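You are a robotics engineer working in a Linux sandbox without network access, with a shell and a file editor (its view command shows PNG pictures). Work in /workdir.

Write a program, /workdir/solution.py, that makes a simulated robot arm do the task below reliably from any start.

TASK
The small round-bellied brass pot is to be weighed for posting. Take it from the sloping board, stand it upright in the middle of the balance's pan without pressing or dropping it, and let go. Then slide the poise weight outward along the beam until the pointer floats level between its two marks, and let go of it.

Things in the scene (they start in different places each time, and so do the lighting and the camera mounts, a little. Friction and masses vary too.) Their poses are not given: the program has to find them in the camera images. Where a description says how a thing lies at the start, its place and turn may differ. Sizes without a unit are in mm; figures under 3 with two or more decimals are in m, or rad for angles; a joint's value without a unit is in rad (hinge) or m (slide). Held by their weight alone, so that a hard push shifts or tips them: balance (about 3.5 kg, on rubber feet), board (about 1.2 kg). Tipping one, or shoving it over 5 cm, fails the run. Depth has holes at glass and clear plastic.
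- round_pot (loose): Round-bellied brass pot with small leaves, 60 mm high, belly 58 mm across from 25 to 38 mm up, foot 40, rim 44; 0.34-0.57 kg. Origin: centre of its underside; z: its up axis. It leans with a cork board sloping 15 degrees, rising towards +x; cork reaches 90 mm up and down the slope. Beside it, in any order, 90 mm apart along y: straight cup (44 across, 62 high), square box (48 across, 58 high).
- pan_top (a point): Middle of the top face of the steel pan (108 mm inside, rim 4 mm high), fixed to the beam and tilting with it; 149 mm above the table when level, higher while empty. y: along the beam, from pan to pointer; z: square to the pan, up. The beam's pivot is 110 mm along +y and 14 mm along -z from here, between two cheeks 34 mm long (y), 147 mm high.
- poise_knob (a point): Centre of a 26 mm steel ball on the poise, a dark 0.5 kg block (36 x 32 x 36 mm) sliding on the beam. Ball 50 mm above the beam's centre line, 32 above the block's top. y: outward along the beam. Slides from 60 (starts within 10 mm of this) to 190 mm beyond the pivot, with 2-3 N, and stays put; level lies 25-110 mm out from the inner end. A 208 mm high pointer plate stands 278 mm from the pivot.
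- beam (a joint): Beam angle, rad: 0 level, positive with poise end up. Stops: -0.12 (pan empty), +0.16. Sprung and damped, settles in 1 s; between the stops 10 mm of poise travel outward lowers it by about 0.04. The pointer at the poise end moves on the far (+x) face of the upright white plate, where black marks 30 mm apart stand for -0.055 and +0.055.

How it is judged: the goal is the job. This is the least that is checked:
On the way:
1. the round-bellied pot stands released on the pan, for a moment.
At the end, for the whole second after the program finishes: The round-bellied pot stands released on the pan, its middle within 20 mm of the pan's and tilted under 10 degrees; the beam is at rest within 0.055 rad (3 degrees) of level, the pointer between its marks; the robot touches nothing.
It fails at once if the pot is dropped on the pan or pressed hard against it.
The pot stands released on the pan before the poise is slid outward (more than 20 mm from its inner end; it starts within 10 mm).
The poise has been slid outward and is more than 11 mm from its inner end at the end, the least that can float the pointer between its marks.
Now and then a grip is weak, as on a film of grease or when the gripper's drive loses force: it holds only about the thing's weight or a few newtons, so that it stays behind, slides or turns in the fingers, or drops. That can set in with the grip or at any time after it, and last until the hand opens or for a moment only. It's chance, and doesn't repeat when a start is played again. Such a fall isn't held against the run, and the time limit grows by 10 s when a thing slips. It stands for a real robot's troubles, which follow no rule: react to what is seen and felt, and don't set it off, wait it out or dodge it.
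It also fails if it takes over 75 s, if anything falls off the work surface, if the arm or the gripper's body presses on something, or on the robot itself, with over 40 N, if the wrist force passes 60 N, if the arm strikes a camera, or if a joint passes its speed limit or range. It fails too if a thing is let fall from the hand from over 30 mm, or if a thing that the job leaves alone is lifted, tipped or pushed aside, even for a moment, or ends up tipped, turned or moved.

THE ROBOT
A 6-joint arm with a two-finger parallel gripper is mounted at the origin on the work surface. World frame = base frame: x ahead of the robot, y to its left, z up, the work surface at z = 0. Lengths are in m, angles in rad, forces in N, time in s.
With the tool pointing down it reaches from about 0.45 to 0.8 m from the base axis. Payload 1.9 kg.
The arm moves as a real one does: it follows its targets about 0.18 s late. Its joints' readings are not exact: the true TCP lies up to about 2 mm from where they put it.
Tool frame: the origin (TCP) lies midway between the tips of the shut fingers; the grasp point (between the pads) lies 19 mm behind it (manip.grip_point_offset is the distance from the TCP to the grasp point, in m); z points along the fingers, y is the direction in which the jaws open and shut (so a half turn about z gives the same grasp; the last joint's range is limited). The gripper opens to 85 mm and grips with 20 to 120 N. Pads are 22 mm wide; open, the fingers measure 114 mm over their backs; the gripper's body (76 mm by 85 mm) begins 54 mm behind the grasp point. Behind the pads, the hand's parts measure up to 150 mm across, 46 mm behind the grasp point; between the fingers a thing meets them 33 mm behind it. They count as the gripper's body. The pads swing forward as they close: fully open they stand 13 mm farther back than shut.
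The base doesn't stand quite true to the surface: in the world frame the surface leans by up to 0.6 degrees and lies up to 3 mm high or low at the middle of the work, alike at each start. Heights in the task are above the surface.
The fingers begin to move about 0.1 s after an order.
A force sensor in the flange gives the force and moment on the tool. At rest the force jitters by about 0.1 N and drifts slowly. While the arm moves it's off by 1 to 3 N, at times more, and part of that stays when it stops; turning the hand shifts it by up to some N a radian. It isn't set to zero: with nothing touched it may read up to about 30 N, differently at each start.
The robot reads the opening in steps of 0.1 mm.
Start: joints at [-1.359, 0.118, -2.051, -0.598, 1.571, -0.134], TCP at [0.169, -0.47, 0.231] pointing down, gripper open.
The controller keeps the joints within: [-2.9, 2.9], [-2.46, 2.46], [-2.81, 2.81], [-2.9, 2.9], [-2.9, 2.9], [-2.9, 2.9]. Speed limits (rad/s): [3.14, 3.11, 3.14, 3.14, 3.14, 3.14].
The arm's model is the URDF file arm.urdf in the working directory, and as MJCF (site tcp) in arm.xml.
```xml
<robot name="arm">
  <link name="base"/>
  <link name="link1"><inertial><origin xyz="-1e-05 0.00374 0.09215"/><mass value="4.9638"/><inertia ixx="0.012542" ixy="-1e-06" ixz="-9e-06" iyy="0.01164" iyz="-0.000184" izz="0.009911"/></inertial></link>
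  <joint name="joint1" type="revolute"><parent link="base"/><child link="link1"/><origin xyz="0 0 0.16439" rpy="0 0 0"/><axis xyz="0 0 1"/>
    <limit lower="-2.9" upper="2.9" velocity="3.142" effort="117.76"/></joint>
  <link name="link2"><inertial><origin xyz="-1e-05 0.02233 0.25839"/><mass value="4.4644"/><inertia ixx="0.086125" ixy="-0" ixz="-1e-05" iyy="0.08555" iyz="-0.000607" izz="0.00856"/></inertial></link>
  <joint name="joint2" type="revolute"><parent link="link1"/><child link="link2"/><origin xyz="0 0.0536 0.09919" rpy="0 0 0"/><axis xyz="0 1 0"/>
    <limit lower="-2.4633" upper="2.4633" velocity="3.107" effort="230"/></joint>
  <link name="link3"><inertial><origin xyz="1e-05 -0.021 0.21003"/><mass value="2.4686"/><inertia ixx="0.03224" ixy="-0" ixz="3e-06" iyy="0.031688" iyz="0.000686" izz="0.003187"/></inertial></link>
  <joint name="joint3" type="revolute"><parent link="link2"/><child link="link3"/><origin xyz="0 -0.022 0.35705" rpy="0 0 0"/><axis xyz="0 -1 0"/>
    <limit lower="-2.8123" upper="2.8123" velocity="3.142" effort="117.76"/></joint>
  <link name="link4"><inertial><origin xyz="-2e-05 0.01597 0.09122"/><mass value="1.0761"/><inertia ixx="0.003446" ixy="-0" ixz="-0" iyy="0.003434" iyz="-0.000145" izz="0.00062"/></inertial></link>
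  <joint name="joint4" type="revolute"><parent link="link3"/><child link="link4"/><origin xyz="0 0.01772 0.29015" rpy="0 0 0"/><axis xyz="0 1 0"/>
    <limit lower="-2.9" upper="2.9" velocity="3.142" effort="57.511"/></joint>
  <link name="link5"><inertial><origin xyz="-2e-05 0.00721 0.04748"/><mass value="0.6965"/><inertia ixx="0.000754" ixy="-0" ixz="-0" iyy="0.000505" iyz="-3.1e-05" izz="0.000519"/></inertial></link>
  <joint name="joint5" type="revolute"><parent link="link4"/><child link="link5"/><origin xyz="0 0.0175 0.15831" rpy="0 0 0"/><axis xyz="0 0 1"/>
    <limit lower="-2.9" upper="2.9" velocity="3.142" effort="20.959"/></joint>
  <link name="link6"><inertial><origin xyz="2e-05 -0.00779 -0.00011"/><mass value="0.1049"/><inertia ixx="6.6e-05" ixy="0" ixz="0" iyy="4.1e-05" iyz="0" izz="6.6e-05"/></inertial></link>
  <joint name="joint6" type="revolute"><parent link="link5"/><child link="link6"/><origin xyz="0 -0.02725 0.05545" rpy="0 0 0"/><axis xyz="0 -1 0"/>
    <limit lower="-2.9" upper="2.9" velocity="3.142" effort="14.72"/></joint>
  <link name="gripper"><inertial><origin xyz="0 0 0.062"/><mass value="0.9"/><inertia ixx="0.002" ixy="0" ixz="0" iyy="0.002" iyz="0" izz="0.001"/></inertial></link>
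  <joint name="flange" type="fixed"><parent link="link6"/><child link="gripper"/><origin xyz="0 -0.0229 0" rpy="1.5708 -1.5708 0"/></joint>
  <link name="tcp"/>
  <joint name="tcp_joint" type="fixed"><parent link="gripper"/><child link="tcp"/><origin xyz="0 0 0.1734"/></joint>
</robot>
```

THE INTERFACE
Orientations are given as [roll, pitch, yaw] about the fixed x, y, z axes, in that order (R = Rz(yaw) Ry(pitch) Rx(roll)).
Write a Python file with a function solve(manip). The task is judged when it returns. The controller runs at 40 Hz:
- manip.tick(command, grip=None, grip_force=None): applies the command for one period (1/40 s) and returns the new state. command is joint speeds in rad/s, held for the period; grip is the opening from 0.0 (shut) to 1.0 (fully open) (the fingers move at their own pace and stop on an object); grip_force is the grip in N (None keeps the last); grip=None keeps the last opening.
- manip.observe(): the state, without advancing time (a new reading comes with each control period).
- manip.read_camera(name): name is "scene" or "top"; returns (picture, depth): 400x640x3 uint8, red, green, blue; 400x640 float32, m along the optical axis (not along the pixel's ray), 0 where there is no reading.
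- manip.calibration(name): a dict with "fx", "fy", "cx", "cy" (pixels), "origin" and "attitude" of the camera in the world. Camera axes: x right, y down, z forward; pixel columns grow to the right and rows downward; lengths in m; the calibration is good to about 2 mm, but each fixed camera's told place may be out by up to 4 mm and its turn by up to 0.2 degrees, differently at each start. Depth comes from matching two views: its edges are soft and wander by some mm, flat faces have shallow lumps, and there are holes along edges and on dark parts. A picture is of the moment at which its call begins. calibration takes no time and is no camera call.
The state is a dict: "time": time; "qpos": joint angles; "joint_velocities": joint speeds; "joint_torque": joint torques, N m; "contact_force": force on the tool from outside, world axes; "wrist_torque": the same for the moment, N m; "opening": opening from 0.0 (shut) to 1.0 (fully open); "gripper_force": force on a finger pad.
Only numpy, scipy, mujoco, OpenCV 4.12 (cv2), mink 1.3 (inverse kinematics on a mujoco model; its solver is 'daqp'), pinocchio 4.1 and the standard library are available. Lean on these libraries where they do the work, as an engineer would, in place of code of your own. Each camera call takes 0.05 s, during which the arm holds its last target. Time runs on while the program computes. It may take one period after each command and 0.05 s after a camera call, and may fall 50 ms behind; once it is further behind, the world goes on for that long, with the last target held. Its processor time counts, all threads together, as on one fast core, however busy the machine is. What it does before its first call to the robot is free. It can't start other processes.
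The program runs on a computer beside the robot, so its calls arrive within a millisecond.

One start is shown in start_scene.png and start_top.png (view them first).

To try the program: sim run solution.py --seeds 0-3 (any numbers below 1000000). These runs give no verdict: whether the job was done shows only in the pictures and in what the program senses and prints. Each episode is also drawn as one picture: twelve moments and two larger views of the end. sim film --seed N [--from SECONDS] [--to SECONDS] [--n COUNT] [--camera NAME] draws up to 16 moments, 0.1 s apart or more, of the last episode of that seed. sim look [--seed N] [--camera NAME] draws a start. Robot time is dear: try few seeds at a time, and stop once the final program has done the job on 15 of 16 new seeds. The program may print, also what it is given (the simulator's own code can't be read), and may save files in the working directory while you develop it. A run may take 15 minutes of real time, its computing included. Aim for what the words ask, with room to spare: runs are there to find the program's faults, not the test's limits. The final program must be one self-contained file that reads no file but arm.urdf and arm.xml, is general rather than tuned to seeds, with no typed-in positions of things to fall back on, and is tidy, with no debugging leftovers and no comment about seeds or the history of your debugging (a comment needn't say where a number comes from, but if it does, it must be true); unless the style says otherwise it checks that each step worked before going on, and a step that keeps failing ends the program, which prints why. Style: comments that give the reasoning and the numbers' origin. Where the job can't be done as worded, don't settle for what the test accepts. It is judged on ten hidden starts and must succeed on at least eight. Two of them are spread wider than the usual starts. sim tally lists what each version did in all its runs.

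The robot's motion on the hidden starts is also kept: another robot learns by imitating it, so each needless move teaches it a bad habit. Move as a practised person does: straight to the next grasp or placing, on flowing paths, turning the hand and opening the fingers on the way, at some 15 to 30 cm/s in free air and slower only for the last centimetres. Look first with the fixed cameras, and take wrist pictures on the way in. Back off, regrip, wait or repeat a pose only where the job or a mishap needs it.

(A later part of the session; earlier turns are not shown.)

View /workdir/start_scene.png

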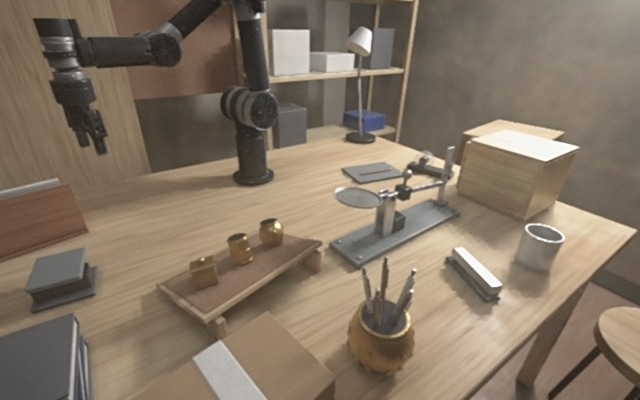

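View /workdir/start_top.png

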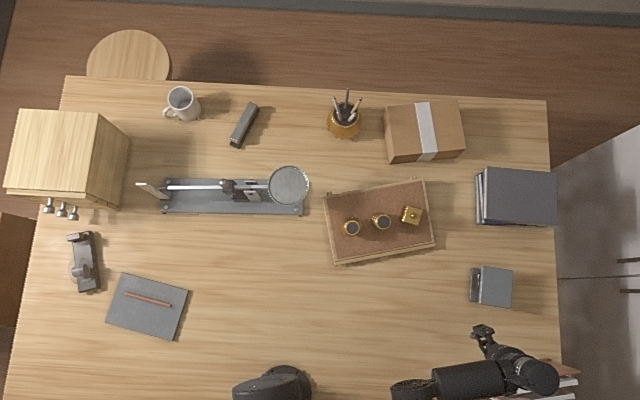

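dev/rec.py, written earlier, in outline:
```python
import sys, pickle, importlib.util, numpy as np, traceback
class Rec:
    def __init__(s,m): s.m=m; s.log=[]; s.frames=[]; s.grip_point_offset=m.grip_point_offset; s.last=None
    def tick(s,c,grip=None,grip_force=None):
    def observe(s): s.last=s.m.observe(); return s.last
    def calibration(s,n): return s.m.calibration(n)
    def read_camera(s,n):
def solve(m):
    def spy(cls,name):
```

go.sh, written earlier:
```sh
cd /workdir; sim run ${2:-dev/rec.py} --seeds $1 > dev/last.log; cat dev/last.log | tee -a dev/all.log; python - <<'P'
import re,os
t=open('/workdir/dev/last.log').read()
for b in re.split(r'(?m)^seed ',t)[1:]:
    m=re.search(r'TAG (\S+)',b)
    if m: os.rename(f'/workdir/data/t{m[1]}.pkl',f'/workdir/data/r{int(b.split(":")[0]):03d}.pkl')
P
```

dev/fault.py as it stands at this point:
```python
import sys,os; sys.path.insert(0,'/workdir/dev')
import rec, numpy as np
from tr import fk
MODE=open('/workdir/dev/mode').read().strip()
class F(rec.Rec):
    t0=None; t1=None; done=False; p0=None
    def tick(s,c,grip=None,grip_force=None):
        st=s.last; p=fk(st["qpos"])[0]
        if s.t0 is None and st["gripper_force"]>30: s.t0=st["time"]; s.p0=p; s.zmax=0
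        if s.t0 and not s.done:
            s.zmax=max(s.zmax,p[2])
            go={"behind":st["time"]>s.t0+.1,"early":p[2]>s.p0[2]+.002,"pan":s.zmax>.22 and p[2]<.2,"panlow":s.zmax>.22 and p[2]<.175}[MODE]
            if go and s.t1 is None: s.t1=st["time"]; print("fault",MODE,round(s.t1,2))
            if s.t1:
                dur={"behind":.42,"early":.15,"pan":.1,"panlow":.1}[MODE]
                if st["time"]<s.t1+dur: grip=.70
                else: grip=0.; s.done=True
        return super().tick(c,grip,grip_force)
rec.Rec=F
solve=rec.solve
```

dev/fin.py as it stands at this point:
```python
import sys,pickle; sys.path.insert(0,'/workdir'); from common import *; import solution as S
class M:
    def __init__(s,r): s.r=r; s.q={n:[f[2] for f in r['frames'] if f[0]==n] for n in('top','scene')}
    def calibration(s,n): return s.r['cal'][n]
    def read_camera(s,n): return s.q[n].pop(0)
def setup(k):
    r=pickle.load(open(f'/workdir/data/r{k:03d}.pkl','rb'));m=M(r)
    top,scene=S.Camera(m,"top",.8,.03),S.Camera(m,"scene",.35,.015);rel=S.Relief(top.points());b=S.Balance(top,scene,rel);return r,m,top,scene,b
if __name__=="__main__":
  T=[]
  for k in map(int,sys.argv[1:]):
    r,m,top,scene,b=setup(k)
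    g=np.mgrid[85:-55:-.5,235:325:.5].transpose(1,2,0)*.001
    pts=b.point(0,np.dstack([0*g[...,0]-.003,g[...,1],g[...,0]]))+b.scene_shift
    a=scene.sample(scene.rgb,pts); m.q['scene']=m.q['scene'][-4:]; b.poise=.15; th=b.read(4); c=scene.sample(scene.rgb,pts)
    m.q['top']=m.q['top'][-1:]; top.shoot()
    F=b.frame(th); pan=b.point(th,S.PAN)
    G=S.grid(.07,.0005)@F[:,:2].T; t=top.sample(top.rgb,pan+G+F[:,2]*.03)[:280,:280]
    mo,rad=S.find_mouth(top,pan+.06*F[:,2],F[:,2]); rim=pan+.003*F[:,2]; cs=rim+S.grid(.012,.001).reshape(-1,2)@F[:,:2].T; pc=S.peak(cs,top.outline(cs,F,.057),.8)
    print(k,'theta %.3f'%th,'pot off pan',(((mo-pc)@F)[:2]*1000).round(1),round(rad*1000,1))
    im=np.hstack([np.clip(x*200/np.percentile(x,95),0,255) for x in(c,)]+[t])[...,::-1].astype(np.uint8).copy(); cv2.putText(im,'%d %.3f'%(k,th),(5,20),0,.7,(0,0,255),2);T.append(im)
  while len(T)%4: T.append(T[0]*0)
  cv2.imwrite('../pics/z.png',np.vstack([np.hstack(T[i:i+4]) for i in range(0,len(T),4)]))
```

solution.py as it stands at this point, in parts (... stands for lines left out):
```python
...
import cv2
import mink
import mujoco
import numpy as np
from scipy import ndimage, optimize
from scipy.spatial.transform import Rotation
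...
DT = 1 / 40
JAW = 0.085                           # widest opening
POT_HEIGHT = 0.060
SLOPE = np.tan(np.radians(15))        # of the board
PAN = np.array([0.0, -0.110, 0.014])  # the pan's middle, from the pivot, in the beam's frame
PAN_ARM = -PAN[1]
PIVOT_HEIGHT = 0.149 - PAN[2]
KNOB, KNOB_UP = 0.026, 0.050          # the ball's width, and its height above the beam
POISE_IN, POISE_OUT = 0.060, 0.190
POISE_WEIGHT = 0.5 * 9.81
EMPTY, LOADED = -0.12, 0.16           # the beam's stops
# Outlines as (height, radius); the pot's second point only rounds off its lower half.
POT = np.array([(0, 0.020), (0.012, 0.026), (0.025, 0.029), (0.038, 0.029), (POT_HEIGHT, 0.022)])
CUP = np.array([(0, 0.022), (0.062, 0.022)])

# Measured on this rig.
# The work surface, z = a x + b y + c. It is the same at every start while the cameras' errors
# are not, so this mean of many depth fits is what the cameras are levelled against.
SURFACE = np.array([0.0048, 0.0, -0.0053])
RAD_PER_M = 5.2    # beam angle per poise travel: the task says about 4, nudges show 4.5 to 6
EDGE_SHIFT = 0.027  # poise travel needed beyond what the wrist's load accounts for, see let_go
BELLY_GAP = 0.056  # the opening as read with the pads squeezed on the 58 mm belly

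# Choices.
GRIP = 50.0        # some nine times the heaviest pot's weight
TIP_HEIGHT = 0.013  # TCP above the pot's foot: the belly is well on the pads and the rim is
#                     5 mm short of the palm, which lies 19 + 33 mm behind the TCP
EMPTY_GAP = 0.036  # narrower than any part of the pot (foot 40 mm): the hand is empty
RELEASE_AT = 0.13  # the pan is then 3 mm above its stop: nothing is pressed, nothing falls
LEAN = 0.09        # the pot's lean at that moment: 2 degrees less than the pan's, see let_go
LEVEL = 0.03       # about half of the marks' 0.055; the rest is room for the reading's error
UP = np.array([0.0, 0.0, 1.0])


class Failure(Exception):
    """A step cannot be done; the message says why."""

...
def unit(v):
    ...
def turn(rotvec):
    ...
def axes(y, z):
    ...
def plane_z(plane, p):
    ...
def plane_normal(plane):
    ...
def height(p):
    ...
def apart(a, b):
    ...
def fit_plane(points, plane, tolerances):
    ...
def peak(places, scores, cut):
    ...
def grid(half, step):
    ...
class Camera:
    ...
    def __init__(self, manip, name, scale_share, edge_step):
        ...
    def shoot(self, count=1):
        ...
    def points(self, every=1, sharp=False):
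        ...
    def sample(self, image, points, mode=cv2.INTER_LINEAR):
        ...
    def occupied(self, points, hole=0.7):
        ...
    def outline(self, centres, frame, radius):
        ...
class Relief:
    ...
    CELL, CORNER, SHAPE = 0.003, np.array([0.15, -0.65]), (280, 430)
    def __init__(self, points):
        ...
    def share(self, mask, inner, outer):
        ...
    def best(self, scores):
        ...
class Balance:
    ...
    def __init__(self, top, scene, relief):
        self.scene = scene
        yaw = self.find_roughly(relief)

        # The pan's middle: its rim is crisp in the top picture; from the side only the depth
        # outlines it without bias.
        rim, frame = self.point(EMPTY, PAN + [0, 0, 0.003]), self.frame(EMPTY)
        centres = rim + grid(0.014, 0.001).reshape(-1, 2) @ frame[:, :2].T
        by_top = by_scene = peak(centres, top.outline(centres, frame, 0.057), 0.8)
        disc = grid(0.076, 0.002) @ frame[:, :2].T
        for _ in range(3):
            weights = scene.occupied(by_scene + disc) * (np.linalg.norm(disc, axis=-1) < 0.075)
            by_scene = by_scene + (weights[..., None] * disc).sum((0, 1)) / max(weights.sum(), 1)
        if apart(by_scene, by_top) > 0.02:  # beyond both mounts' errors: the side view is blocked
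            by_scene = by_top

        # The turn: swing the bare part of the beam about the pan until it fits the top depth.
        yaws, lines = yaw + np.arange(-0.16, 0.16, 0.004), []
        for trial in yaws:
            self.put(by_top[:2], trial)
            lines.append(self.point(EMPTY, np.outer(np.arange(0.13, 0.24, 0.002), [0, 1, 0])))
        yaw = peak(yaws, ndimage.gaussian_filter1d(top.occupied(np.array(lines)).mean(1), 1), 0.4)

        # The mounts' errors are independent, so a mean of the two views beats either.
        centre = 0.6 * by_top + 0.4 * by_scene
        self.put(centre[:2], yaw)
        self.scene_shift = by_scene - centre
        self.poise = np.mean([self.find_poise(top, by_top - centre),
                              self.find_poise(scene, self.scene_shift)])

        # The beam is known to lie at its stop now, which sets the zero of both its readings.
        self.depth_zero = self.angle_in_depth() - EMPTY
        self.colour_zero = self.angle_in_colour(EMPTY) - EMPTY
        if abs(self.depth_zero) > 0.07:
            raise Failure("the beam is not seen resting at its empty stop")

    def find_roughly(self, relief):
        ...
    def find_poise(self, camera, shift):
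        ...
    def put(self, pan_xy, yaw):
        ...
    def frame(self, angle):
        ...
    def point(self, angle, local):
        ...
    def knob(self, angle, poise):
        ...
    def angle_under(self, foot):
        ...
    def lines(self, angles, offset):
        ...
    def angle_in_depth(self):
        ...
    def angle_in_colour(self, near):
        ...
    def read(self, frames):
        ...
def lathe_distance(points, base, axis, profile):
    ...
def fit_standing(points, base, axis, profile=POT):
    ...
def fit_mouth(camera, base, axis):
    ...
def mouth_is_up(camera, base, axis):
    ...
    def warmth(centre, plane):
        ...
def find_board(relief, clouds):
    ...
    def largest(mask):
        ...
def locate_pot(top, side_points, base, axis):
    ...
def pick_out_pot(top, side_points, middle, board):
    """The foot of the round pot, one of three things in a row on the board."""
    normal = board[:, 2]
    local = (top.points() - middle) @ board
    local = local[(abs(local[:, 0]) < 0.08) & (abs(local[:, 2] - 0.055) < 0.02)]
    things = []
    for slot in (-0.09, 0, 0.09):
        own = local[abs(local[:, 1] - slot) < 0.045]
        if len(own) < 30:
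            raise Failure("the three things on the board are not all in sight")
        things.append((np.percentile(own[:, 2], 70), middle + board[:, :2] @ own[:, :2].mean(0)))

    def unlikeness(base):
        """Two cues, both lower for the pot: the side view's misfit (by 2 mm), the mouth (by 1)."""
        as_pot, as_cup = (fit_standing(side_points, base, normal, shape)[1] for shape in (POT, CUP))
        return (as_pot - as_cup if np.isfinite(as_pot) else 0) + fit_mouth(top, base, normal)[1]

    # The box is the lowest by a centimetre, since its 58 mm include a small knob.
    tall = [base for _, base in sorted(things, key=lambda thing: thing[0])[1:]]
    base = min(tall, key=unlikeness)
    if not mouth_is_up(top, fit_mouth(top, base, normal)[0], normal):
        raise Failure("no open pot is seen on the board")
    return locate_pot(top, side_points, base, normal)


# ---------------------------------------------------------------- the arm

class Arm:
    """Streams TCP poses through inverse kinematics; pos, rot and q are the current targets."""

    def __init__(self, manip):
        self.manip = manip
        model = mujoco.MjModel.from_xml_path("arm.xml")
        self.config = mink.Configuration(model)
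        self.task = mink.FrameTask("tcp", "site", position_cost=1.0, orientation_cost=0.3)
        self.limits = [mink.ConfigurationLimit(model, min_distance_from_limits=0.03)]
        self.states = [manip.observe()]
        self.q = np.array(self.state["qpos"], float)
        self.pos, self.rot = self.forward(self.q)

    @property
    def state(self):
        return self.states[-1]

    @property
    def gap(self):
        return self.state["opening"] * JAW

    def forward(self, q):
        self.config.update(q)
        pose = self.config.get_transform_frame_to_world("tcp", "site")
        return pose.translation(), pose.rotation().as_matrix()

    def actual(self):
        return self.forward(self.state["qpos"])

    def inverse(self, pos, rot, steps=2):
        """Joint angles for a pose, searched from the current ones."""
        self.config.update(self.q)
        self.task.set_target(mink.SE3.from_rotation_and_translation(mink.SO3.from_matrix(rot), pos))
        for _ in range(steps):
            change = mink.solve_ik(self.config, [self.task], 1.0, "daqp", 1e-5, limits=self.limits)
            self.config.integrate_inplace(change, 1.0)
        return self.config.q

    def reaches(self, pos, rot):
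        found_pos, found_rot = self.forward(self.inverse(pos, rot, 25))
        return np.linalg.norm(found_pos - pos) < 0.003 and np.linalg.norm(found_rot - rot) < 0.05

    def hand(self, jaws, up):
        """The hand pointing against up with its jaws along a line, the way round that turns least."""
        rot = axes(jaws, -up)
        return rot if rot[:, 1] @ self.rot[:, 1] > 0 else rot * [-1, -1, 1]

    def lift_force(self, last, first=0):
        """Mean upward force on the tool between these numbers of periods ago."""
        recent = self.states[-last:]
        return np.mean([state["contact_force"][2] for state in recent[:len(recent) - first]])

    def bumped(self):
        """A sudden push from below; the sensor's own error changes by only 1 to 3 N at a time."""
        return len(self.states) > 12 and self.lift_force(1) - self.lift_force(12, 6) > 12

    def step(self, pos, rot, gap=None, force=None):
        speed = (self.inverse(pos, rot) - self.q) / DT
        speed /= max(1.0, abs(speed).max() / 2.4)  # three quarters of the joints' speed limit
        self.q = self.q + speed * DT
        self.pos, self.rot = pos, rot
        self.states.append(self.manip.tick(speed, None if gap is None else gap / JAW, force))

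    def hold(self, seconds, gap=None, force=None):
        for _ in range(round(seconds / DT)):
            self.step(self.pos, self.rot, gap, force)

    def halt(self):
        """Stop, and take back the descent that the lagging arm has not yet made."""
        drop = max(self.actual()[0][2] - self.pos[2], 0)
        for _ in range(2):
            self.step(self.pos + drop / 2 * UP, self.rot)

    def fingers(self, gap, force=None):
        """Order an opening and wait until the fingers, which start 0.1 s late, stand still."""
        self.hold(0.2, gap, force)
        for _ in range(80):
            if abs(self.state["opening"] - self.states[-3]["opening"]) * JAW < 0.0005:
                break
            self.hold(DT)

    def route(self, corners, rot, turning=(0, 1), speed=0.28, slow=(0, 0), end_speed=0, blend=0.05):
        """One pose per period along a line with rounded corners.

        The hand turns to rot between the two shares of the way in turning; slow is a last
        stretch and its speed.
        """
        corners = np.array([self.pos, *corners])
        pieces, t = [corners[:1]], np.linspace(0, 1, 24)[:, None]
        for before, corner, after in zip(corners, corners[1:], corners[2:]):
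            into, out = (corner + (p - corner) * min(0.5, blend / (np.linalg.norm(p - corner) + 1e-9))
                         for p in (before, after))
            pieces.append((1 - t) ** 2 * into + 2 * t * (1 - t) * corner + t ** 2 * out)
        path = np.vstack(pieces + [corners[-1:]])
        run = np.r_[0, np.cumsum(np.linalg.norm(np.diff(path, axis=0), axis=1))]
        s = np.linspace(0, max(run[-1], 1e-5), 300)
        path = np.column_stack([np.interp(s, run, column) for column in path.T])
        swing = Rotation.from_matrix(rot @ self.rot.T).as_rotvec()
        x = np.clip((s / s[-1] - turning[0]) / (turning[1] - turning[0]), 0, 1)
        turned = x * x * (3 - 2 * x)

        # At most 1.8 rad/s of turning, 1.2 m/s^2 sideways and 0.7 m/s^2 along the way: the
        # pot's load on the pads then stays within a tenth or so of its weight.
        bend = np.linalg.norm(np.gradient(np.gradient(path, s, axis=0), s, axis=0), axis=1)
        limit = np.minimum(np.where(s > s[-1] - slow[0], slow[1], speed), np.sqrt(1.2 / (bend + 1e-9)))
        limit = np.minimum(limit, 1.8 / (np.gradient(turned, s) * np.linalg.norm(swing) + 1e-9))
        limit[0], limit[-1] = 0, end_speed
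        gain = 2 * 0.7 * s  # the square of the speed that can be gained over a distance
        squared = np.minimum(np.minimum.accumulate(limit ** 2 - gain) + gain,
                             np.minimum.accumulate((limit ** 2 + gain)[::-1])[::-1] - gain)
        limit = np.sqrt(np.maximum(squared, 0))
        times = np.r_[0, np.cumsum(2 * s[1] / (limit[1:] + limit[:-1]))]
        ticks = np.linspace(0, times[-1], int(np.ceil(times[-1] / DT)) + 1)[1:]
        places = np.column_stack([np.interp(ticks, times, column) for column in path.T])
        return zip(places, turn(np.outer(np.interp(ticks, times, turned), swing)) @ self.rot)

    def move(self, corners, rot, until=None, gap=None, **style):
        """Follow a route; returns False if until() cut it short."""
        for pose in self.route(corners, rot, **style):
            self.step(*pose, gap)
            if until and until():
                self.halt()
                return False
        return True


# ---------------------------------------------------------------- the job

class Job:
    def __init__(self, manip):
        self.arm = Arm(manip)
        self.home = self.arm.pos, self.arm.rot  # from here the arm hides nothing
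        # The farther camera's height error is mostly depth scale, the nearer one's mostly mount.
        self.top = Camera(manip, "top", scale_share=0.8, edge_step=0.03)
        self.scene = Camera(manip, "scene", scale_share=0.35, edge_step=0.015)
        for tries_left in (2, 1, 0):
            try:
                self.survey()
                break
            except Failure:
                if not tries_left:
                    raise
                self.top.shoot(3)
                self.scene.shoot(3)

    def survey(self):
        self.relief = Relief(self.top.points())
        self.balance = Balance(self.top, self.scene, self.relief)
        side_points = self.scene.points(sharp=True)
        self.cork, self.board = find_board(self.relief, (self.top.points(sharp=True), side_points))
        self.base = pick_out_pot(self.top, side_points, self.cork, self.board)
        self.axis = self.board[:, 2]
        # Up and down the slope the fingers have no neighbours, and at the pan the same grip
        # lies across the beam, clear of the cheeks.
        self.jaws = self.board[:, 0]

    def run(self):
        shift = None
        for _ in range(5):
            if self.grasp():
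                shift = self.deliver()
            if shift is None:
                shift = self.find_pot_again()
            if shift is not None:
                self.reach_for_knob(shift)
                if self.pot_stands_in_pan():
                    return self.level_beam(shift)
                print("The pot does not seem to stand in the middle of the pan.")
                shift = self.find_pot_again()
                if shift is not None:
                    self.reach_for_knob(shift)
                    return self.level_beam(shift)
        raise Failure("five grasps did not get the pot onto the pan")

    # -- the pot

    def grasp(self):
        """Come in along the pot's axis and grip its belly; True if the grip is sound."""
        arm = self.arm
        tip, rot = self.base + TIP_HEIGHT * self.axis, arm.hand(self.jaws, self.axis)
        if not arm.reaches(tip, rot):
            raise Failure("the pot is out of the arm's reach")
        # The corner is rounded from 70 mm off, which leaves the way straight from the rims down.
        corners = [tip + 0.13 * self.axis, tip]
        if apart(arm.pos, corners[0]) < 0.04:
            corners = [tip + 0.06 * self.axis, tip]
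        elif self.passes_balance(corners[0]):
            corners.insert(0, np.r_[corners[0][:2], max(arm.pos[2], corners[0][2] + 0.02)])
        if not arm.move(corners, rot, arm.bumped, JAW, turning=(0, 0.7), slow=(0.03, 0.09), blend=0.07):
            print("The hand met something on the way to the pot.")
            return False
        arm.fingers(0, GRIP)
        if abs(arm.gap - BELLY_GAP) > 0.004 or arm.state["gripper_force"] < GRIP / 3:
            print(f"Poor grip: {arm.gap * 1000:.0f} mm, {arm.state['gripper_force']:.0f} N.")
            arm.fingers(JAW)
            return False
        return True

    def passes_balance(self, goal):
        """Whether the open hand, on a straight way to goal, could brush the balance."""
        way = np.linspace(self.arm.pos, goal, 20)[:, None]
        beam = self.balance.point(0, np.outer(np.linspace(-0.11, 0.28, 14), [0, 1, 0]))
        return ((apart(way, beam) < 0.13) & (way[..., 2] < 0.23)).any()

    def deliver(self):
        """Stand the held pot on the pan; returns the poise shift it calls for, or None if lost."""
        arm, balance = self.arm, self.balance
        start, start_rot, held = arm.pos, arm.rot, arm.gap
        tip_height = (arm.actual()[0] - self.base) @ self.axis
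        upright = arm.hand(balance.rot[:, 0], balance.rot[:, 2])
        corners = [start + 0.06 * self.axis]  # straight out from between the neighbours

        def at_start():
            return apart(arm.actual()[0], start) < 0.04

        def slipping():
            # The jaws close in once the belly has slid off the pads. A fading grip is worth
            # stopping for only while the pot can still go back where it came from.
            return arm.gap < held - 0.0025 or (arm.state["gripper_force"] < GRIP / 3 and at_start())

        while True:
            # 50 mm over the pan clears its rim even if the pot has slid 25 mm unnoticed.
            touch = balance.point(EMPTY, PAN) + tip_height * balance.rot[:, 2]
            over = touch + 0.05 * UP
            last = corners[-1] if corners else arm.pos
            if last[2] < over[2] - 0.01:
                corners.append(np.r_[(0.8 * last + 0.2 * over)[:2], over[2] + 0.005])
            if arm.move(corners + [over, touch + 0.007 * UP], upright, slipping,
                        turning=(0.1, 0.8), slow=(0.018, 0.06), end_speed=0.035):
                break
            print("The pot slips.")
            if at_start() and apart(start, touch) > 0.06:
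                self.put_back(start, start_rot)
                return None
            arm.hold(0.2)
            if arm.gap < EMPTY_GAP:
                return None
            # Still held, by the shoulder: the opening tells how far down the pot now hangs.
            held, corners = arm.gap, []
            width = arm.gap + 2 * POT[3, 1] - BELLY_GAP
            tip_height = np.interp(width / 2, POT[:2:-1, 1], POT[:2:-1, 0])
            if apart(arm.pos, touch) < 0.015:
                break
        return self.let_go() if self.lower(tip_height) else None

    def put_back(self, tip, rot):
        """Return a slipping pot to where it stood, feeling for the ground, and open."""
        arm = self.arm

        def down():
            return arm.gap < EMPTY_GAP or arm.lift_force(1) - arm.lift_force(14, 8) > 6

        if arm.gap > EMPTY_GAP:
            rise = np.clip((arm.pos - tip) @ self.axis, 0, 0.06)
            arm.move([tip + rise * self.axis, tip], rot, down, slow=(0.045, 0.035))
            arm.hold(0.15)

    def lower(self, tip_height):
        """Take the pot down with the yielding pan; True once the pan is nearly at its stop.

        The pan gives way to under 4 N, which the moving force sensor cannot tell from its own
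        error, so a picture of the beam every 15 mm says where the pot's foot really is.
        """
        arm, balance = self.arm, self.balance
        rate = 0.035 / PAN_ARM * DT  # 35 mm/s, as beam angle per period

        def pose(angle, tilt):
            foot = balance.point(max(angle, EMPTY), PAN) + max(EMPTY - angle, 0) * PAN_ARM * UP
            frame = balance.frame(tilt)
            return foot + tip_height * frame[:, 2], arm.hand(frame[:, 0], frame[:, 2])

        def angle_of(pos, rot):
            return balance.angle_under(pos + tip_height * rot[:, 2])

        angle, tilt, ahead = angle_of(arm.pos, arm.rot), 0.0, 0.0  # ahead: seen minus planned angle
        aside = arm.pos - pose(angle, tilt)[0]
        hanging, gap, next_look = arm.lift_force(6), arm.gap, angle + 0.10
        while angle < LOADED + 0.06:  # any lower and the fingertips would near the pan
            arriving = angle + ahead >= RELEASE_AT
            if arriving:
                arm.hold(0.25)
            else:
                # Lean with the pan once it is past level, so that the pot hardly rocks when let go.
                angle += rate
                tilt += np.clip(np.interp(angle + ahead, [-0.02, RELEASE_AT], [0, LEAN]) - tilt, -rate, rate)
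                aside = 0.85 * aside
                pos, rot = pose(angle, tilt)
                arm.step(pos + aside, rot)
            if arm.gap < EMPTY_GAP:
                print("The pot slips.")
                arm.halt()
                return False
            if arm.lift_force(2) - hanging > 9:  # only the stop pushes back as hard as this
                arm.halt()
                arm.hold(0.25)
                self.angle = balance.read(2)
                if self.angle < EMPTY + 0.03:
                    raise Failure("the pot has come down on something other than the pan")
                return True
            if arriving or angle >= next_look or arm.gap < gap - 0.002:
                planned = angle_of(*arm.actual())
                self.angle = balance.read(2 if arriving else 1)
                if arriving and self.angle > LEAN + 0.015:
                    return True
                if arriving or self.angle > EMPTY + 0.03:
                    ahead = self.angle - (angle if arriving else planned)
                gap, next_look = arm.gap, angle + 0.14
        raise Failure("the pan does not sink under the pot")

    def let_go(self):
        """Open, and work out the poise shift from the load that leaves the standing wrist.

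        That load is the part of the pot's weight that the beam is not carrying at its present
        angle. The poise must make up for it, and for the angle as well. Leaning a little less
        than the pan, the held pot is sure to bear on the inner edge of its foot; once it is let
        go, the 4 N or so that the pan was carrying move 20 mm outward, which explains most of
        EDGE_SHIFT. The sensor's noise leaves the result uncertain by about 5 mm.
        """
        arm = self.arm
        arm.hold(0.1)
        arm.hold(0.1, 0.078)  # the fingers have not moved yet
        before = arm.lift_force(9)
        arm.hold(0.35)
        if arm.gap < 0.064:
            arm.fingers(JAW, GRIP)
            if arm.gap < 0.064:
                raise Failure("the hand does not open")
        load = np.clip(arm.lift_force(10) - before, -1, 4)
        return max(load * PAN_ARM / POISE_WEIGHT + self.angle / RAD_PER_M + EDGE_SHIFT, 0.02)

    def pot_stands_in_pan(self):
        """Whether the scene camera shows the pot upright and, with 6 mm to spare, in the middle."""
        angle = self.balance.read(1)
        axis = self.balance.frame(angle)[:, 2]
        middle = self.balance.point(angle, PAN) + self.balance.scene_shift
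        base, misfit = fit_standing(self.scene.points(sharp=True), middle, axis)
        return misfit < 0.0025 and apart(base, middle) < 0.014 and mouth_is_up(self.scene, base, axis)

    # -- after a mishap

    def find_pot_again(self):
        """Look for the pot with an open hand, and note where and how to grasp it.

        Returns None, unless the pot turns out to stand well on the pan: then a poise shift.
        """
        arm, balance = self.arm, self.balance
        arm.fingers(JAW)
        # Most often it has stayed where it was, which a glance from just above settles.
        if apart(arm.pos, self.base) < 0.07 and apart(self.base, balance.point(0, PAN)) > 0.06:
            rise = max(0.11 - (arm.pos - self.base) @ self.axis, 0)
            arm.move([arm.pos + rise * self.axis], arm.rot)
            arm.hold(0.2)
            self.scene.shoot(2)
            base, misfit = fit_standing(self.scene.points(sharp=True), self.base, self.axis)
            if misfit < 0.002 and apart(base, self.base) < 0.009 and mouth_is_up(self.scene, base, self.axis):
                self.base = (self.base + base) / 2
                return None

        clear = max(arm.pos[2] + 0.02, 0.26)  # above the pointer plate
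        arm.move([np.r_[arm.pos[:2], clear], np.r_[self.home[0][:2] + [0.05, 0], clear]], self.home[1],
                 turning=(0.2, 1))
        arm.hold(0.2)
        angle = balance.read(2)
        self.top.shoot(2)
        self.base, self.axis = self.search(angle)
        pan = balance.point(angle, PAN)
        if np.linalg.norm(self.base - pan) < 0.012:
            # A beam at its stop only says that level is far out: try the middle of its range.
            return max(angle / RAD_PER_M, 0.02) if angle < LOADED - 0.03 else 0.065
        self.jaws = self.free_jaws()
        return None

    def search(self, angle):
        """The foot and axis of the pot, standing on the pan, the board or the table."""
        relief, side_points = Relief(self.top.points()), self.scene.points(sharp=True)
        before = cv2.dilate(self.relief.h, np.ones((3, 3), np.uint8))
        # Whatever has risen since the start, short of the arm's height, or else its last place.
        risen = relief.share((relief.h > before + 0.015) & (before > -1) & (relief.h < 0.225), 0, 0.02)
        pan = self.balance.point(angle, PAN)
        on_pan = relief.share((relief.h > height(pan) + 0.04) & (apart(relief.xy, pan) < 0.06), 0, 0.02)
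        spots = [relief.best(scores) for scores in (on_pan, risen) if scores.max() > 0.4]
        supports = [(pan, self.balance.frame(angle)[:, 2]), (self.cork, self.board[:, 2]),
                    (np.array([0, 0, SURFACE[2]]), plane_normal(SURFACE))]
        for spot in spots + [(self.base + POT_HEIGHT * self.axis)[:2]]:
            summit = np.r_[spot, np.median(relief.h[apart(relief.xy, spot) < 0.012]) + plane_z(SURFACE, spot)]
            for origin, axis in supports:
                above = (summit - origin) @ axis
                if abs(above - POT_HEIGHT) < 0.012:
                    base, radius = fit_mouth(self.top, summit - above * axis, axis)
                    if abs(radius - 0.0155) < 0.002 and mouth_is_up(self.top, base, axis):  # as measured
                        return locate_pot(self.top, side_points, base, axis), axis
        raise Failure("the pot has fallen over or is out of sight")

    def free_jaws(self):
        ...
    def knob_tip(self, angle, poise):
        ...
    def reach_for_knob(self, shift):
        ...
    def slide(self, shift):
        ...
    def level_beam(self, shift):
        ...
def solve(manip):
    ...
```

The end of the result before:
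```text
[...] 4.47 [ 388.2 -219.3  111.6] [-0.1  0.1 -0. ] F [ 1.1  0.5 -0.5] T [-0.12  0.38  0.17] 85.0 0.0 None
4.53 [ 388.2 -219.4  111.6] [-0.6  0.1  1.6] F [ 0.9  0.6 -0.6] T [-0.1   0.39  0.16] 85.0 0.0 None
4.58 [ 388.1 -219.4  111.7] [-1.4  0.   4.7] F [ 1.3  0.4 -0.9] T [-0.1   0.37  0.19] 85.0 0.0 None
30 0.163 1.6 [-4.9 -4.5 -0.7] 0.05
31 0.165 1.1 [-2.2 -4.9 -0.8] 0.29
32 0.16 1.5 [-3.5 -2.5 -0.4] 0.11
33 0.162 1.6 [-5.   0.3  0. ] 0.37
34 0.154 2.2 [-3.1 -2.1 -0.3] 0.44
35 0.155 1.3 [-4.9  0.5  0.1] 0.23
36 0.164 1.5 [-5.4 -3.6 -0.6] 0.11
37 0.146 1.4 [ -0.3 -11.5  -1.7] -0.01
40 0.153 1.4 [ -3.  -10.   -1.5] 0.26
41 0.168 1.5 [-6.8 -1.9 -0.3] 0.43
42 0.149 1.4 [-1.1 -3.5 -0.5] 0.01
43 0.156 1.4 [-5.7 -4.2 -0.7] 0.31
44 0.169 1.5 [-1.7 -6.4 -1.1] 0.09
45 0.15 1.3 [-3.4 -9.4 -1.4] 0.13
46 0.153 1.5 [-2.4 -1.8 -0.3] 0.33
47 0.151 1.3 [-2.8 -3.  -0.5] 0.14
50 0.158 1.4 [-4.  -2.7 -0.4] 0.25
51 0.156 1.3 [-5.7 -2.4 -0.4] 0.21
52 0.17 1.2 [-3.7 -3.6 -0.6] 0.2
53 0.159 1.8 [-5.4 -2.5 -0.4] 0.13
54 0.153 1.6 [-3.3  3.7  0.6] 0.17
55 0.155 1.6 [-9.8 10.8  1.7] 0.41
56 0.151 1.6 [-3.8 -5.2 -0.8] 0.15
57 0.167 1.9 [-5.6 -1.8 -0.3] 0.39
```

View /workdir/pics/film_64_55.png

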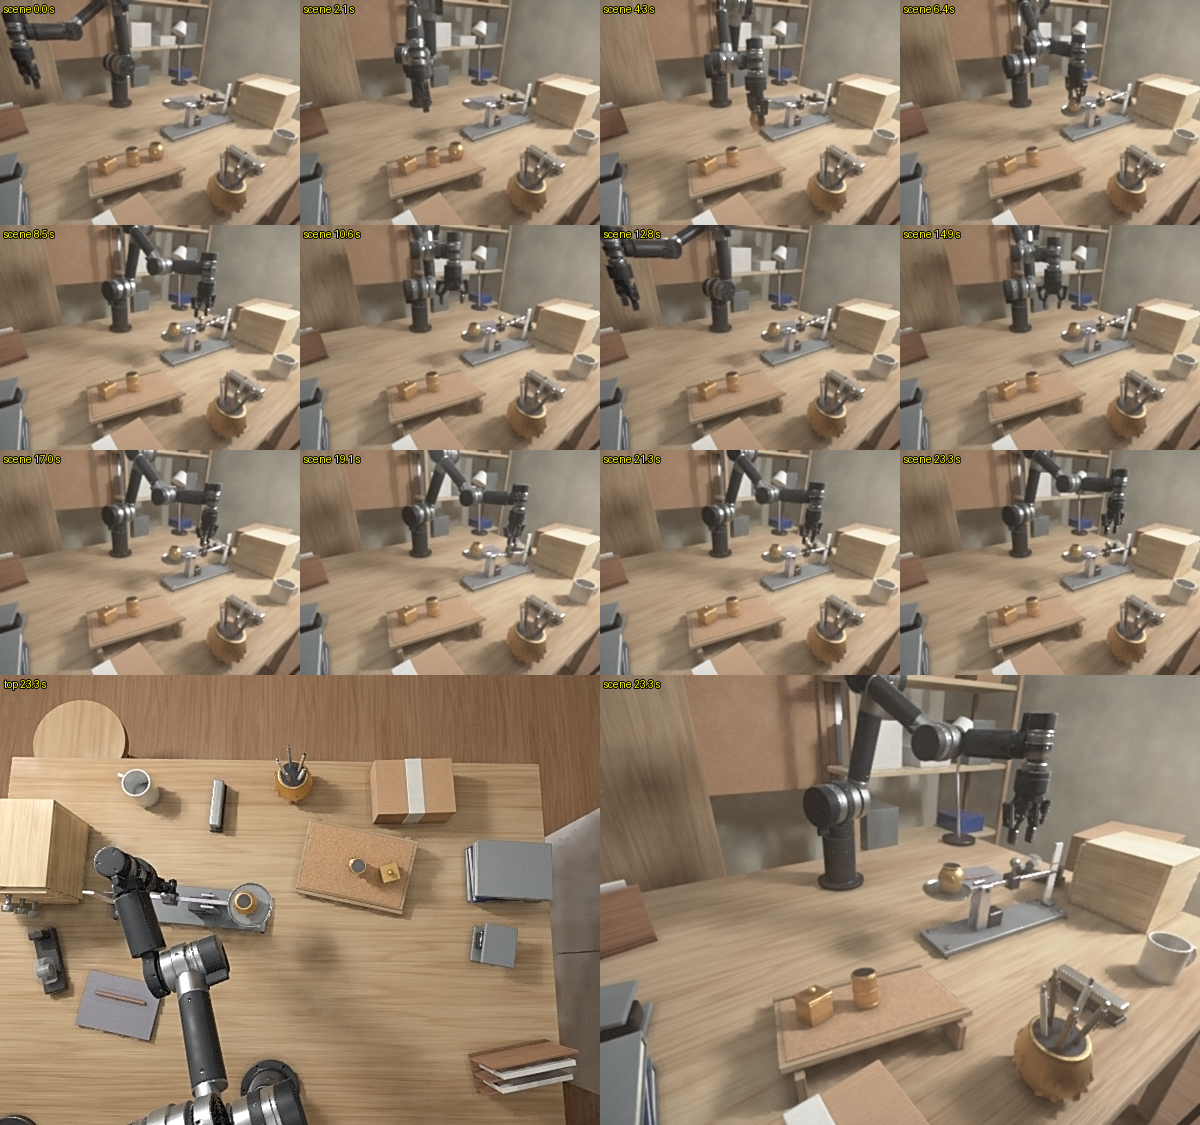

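```bash
cd /workdir; python - <<'E'
s=open('solution.py').read()
def rep(a,b):
    global s
    assert s.count(a)==1,a
    s=s.replace(a,b)
a=s.index("    def run(self):"); b=s.index("    # -- the pot\n")
s=s[:a]+'''    def run(self):
        for _ in range(5):
            shift = self.deliver() if self.grasp() else None
            if shift is not None:
                self.reach_for_knob(shift)
                if self.pot_stands_in_pan():
                    return self.level_beam(shift)
                print("The pot does not seem to stand in the middle of the pan.")
            shift = self.find_pot_again()
            if shift is not None:
                self.reach_for_knob(shift)
                return self.level_beam(shift)
        raise Failure("five grasps did not get the pot onto the pan")

'''+s[b:]
a=s.index('''            print("The pot slips.")
            if at_start()'''); b=s.index("    def lower(self")
s=s[:a]+'''            print("The pot slips.")
            arm.hold(0.25)
            if arm.gap < EMPTY_GAP:
                return None
            if arm.gap < held - 0.0025:
                # Held by the shoulder: the opening tells how far down the pot now hangs.
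                width = arm.gap + 2 * POT[3, 1] - BELLY_GAP
                tip_height = np.interp(width / 2, POT[:2:-1, 1], POT[:2:-1, 0])
            if at_start() and apart(start, touch) > 0.06:
                self.put_back(self.base + tip_height * self.axis, start_rot)
                return None
            if apart(arm.pos, touch) < 0.015:
                break
            held, corners, watch_grip = arm.gap, [], False
        return self.let_go() if self.lower(tip_height) else None

    def put_back(self, tip, rot):
        """Lower a slipping pot to where it stood, feeling for the ground.

        It may hang up to 25 mm lower than thought, and the lagging arm presses with about
        1 N for each mm/s at which it meets something, so the last stretch is slow.
        """
        arm = self.arm
        rise = (arm.pos - tip) @ self.axis

        def down():
            return arm.gap < EMPTY_GAP or arm.lift_force(1) - arm.lift_force(14, 8) > 5

        if rise > 0.004:
            arm.move([tip + min(rise, 0.06) * self.axis, tip], rot, down, speed=0.12, slow=(0.035, 0.02))
            arm.hold(0.15)

'''+s[b:]
rep("start, start_rot, held = arm.pos, arm.rot, arm.gap","start, start_rot, held, watch_grip = arm.pos, arm.rot, arm.gap, True")
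rep('''            return arm.gap < held - 0.0025 or (arm.state["gripper_force"] < GRIP / 3 and at_start())''',
'''            fading = watch_grip and arm.state["gripper_force"] < GRIP / 3 and at_start()
            return fading or arm.gap < held - 0.0025''')
a=s.index("    def pot_stands_in_pan"); b=s.index("    # -- after a mishap")
s=s[:a]+'''    def pot_stands_in_pan(self):
        """Whether the pot is seen upright in the middle of the pan.

        The side view is never hidden by the arm but can be a centimetre out; where it leaves
        doubt, the view from above is asked.
        """
        balance = self.balance
        angle = balance.read(1)
        middle, axis = balance.point(angle, PAN), balance.frame(angle)[:, 2]
        base, misfit = fit_standing(self.scene.points(sharp=True), middle + balance.scene_shift, axis)
        if (misfit < 0.0025 and apart(base, middle + balance.scene_shift) < CENTRED - 0.002
                and mouth_is_up(self.scene, base, axis)):
            return True
        self.top.shoot()
        base, radius = fit_mouth(self.top, middle + balance.top_shift, axis)
        return (abs(radius - MOUTH) < 0.002 and apart(base, middle + balance.top_shift) < CENTRED
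                and mouth_is_up(self.top, base, axis))

'''+s[b:]
rep('''        self.scene_shift = by_scene - centre
        self.poise = np.mean([self.find_poise(top, by_top - centre),
                              self.find_poise(scene, self.scene_shift)])''','''        self.top_shift, self.scene_shift = by_top - centre, by_scene - centre  # each view's error
        self.poise = (self.find_poise(top, self.top_shift) + self.find_poise(scene, self.scene_shift)) / 2''')
rep("np.linalg.norm(self.base - pan) < 0.012","np.linalg.norm(self.base - pan) < CENTRED")
rep("if abs(radius - 0.0155) < 0.002 and mouth_is_up(self.top, base, axis):  # as measured","if abs(radius - MOUTH) < 0.002 and mouth_is_up(self.top, base, axis):")
rep('''BELLY_GAP =''','''MOUTH = 0.0155     # radius of the pot's dark mouth in the top picture
BELLY_GAP =''')
rep('''UP = np.array''','''CENTRED = 0.014    # of the 20 mm that the pot may stand off the pan's middle, likewise
UP = np.array''')
open('solution.py','w').write(s)
E
cat > dev/offc.py <<'E'
import sys; sys.path.insert(0,'/workdir/dev')
import rec, numpy as np
from rec import sol
f=sol.Job.deliver
def g(s):
    first=not hasattr(s,"_o"); s._o=1; d=s.balance.rot@[.02,.012,0]*first
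    s.balance.pivot=s.balance.pivot+d; s.balance.scene_shift=s.balance.scene_shift-d
    try: return f(s)
    finally: s.balance.pivot=s.balance.pivot-d; s.balance.scene_shift=s.balance.scene_shift+d
sol.Job.deliver=g
solve=rec.solve
E
F='grep -v -e TAG -e printed -e drawn'
bash dev/go.sh 58 dev/offc.py | $F; echo behind > dev/mode; bash dev/go.sh 51 dev/fault.py | $F;  echo early > dev/mode; bash dev/go.sh 53 dev/fault.py | $F
cd dev; python fin.py $(seq 30 37) $(seq 40 47) 58; python - <<'E'
import pickle,glob,numpy as np
for k in list(range(10))+list(range(30,38))+list(range(40,48)):
    L=pickle.load(open(f'/workdir/data/r{k:03d}.pkl','rb'))['log']
    a=[i for i,s in enumerate(L) if s['gripper_force']>45][0]+4; b=[j for j,s in enumerate(L) if s['grip'] and s['grip']>.9 and s['time']>5][0]
    g=[s['gripper_force'] for s in L[a:b]];o=[s['opening']*85 for s in L[a:b]]
    if np.ptp(g)>3.5 or np.ptp(o)>.3: print('event',k,min(g),max(g),min(o))
E
```

```text
seed 58: ran (27.52 s, 0.07 s of it while the program computed)
  peaks (forces smoothed over 0.04 s; joint_speed as a share of its limit): {'wrist_N': 10.12, 'joint_speed': 0.47}
      . let_go [] -> 0.0529 t=7.2 ang 0.134
    The pot does not seem to stand in the middle of the pan.
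      . find_pot_again [] -> None t=13.4 ang 0.134
      . let_go [] -> 0.0688 t=20.5 ang 0.116
      . slide [0.0688] -> -0.0027 t=25.0 ang 0.116
    Done: the beam floats at -0.004 rad with the poise 70 mm out.
1 run
seed 51: ran (21.72 s, 0.07 s of it while the program computed)
  peaks (forces smoothed over 0.04 s; joint_speed as a share of its limit): {'wrist_N': 37.81, 'joint_speed': 0.6}
    fault behind 3.09
    The pot slips.
      . find_pot_again [] -> None t=5.2 ang 0
    The pot slips.
      . find_pot_again [] -> None t=9.6 ang 0
      . let_go [] -> 0.0436 t=14.9 ang 0.133
      . slide [0.0436] -> -0.0047 t=19.2 ang 0.133
    Done: the beam floats at -0.005 rad with the poise 45 mm out.
1 run
seed 53: ran (21.54 s, 0.09 s of it while the program computed)
  peaks (forces smoothed over 0.04 s; joint_speed as a share of its limit): {'wrist_N': 21.85, 'joint_speed': 0.63}
    fault early 3.09
    The pot slips.
      . find_pot_again [] -> None t=7.3 ang 0
      . let_go [] -> 0.0616 t=14.6 ang 0.125
      . slide [0.0616] -> 0.0181 t=19.0 ang 0.125
    Done: the beam floats at +0.018 rad with the poise 63 mm out.
1 run
event 0 49.53555026091635 59.563677376136184 55.33559718969555
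event 1 41.60523125901818 54.071353543549776 55.82529274004684
event 4 37.464599047739284 57.7076392660274 55.5804449648712
Traceback (most recent call last):
  File "<stdin>", line 89, in <module>
  File "<stdin>", line 4, in rep
AssertionError: UP = np.array
Traceback (most recent call last):
  File "/workdir/dev/fin.py", line 19, in <module>
    mo,rad=S.find_mouth(top,pan+.06*F[:,2],F[:,2]); rim=pan+.003*F[:,2]; cs=rim+S.grid(.012,.001).reshape(-1,2)@F[:,:2].T; pc=S.peak(cs,top.outline(cs,F,.057),.8)
           ^^^^^^^^^^^^
AttributeError: module 'solution' has no attribute 'find_mouth'. Did you mean: 'fit_mouth'?
```

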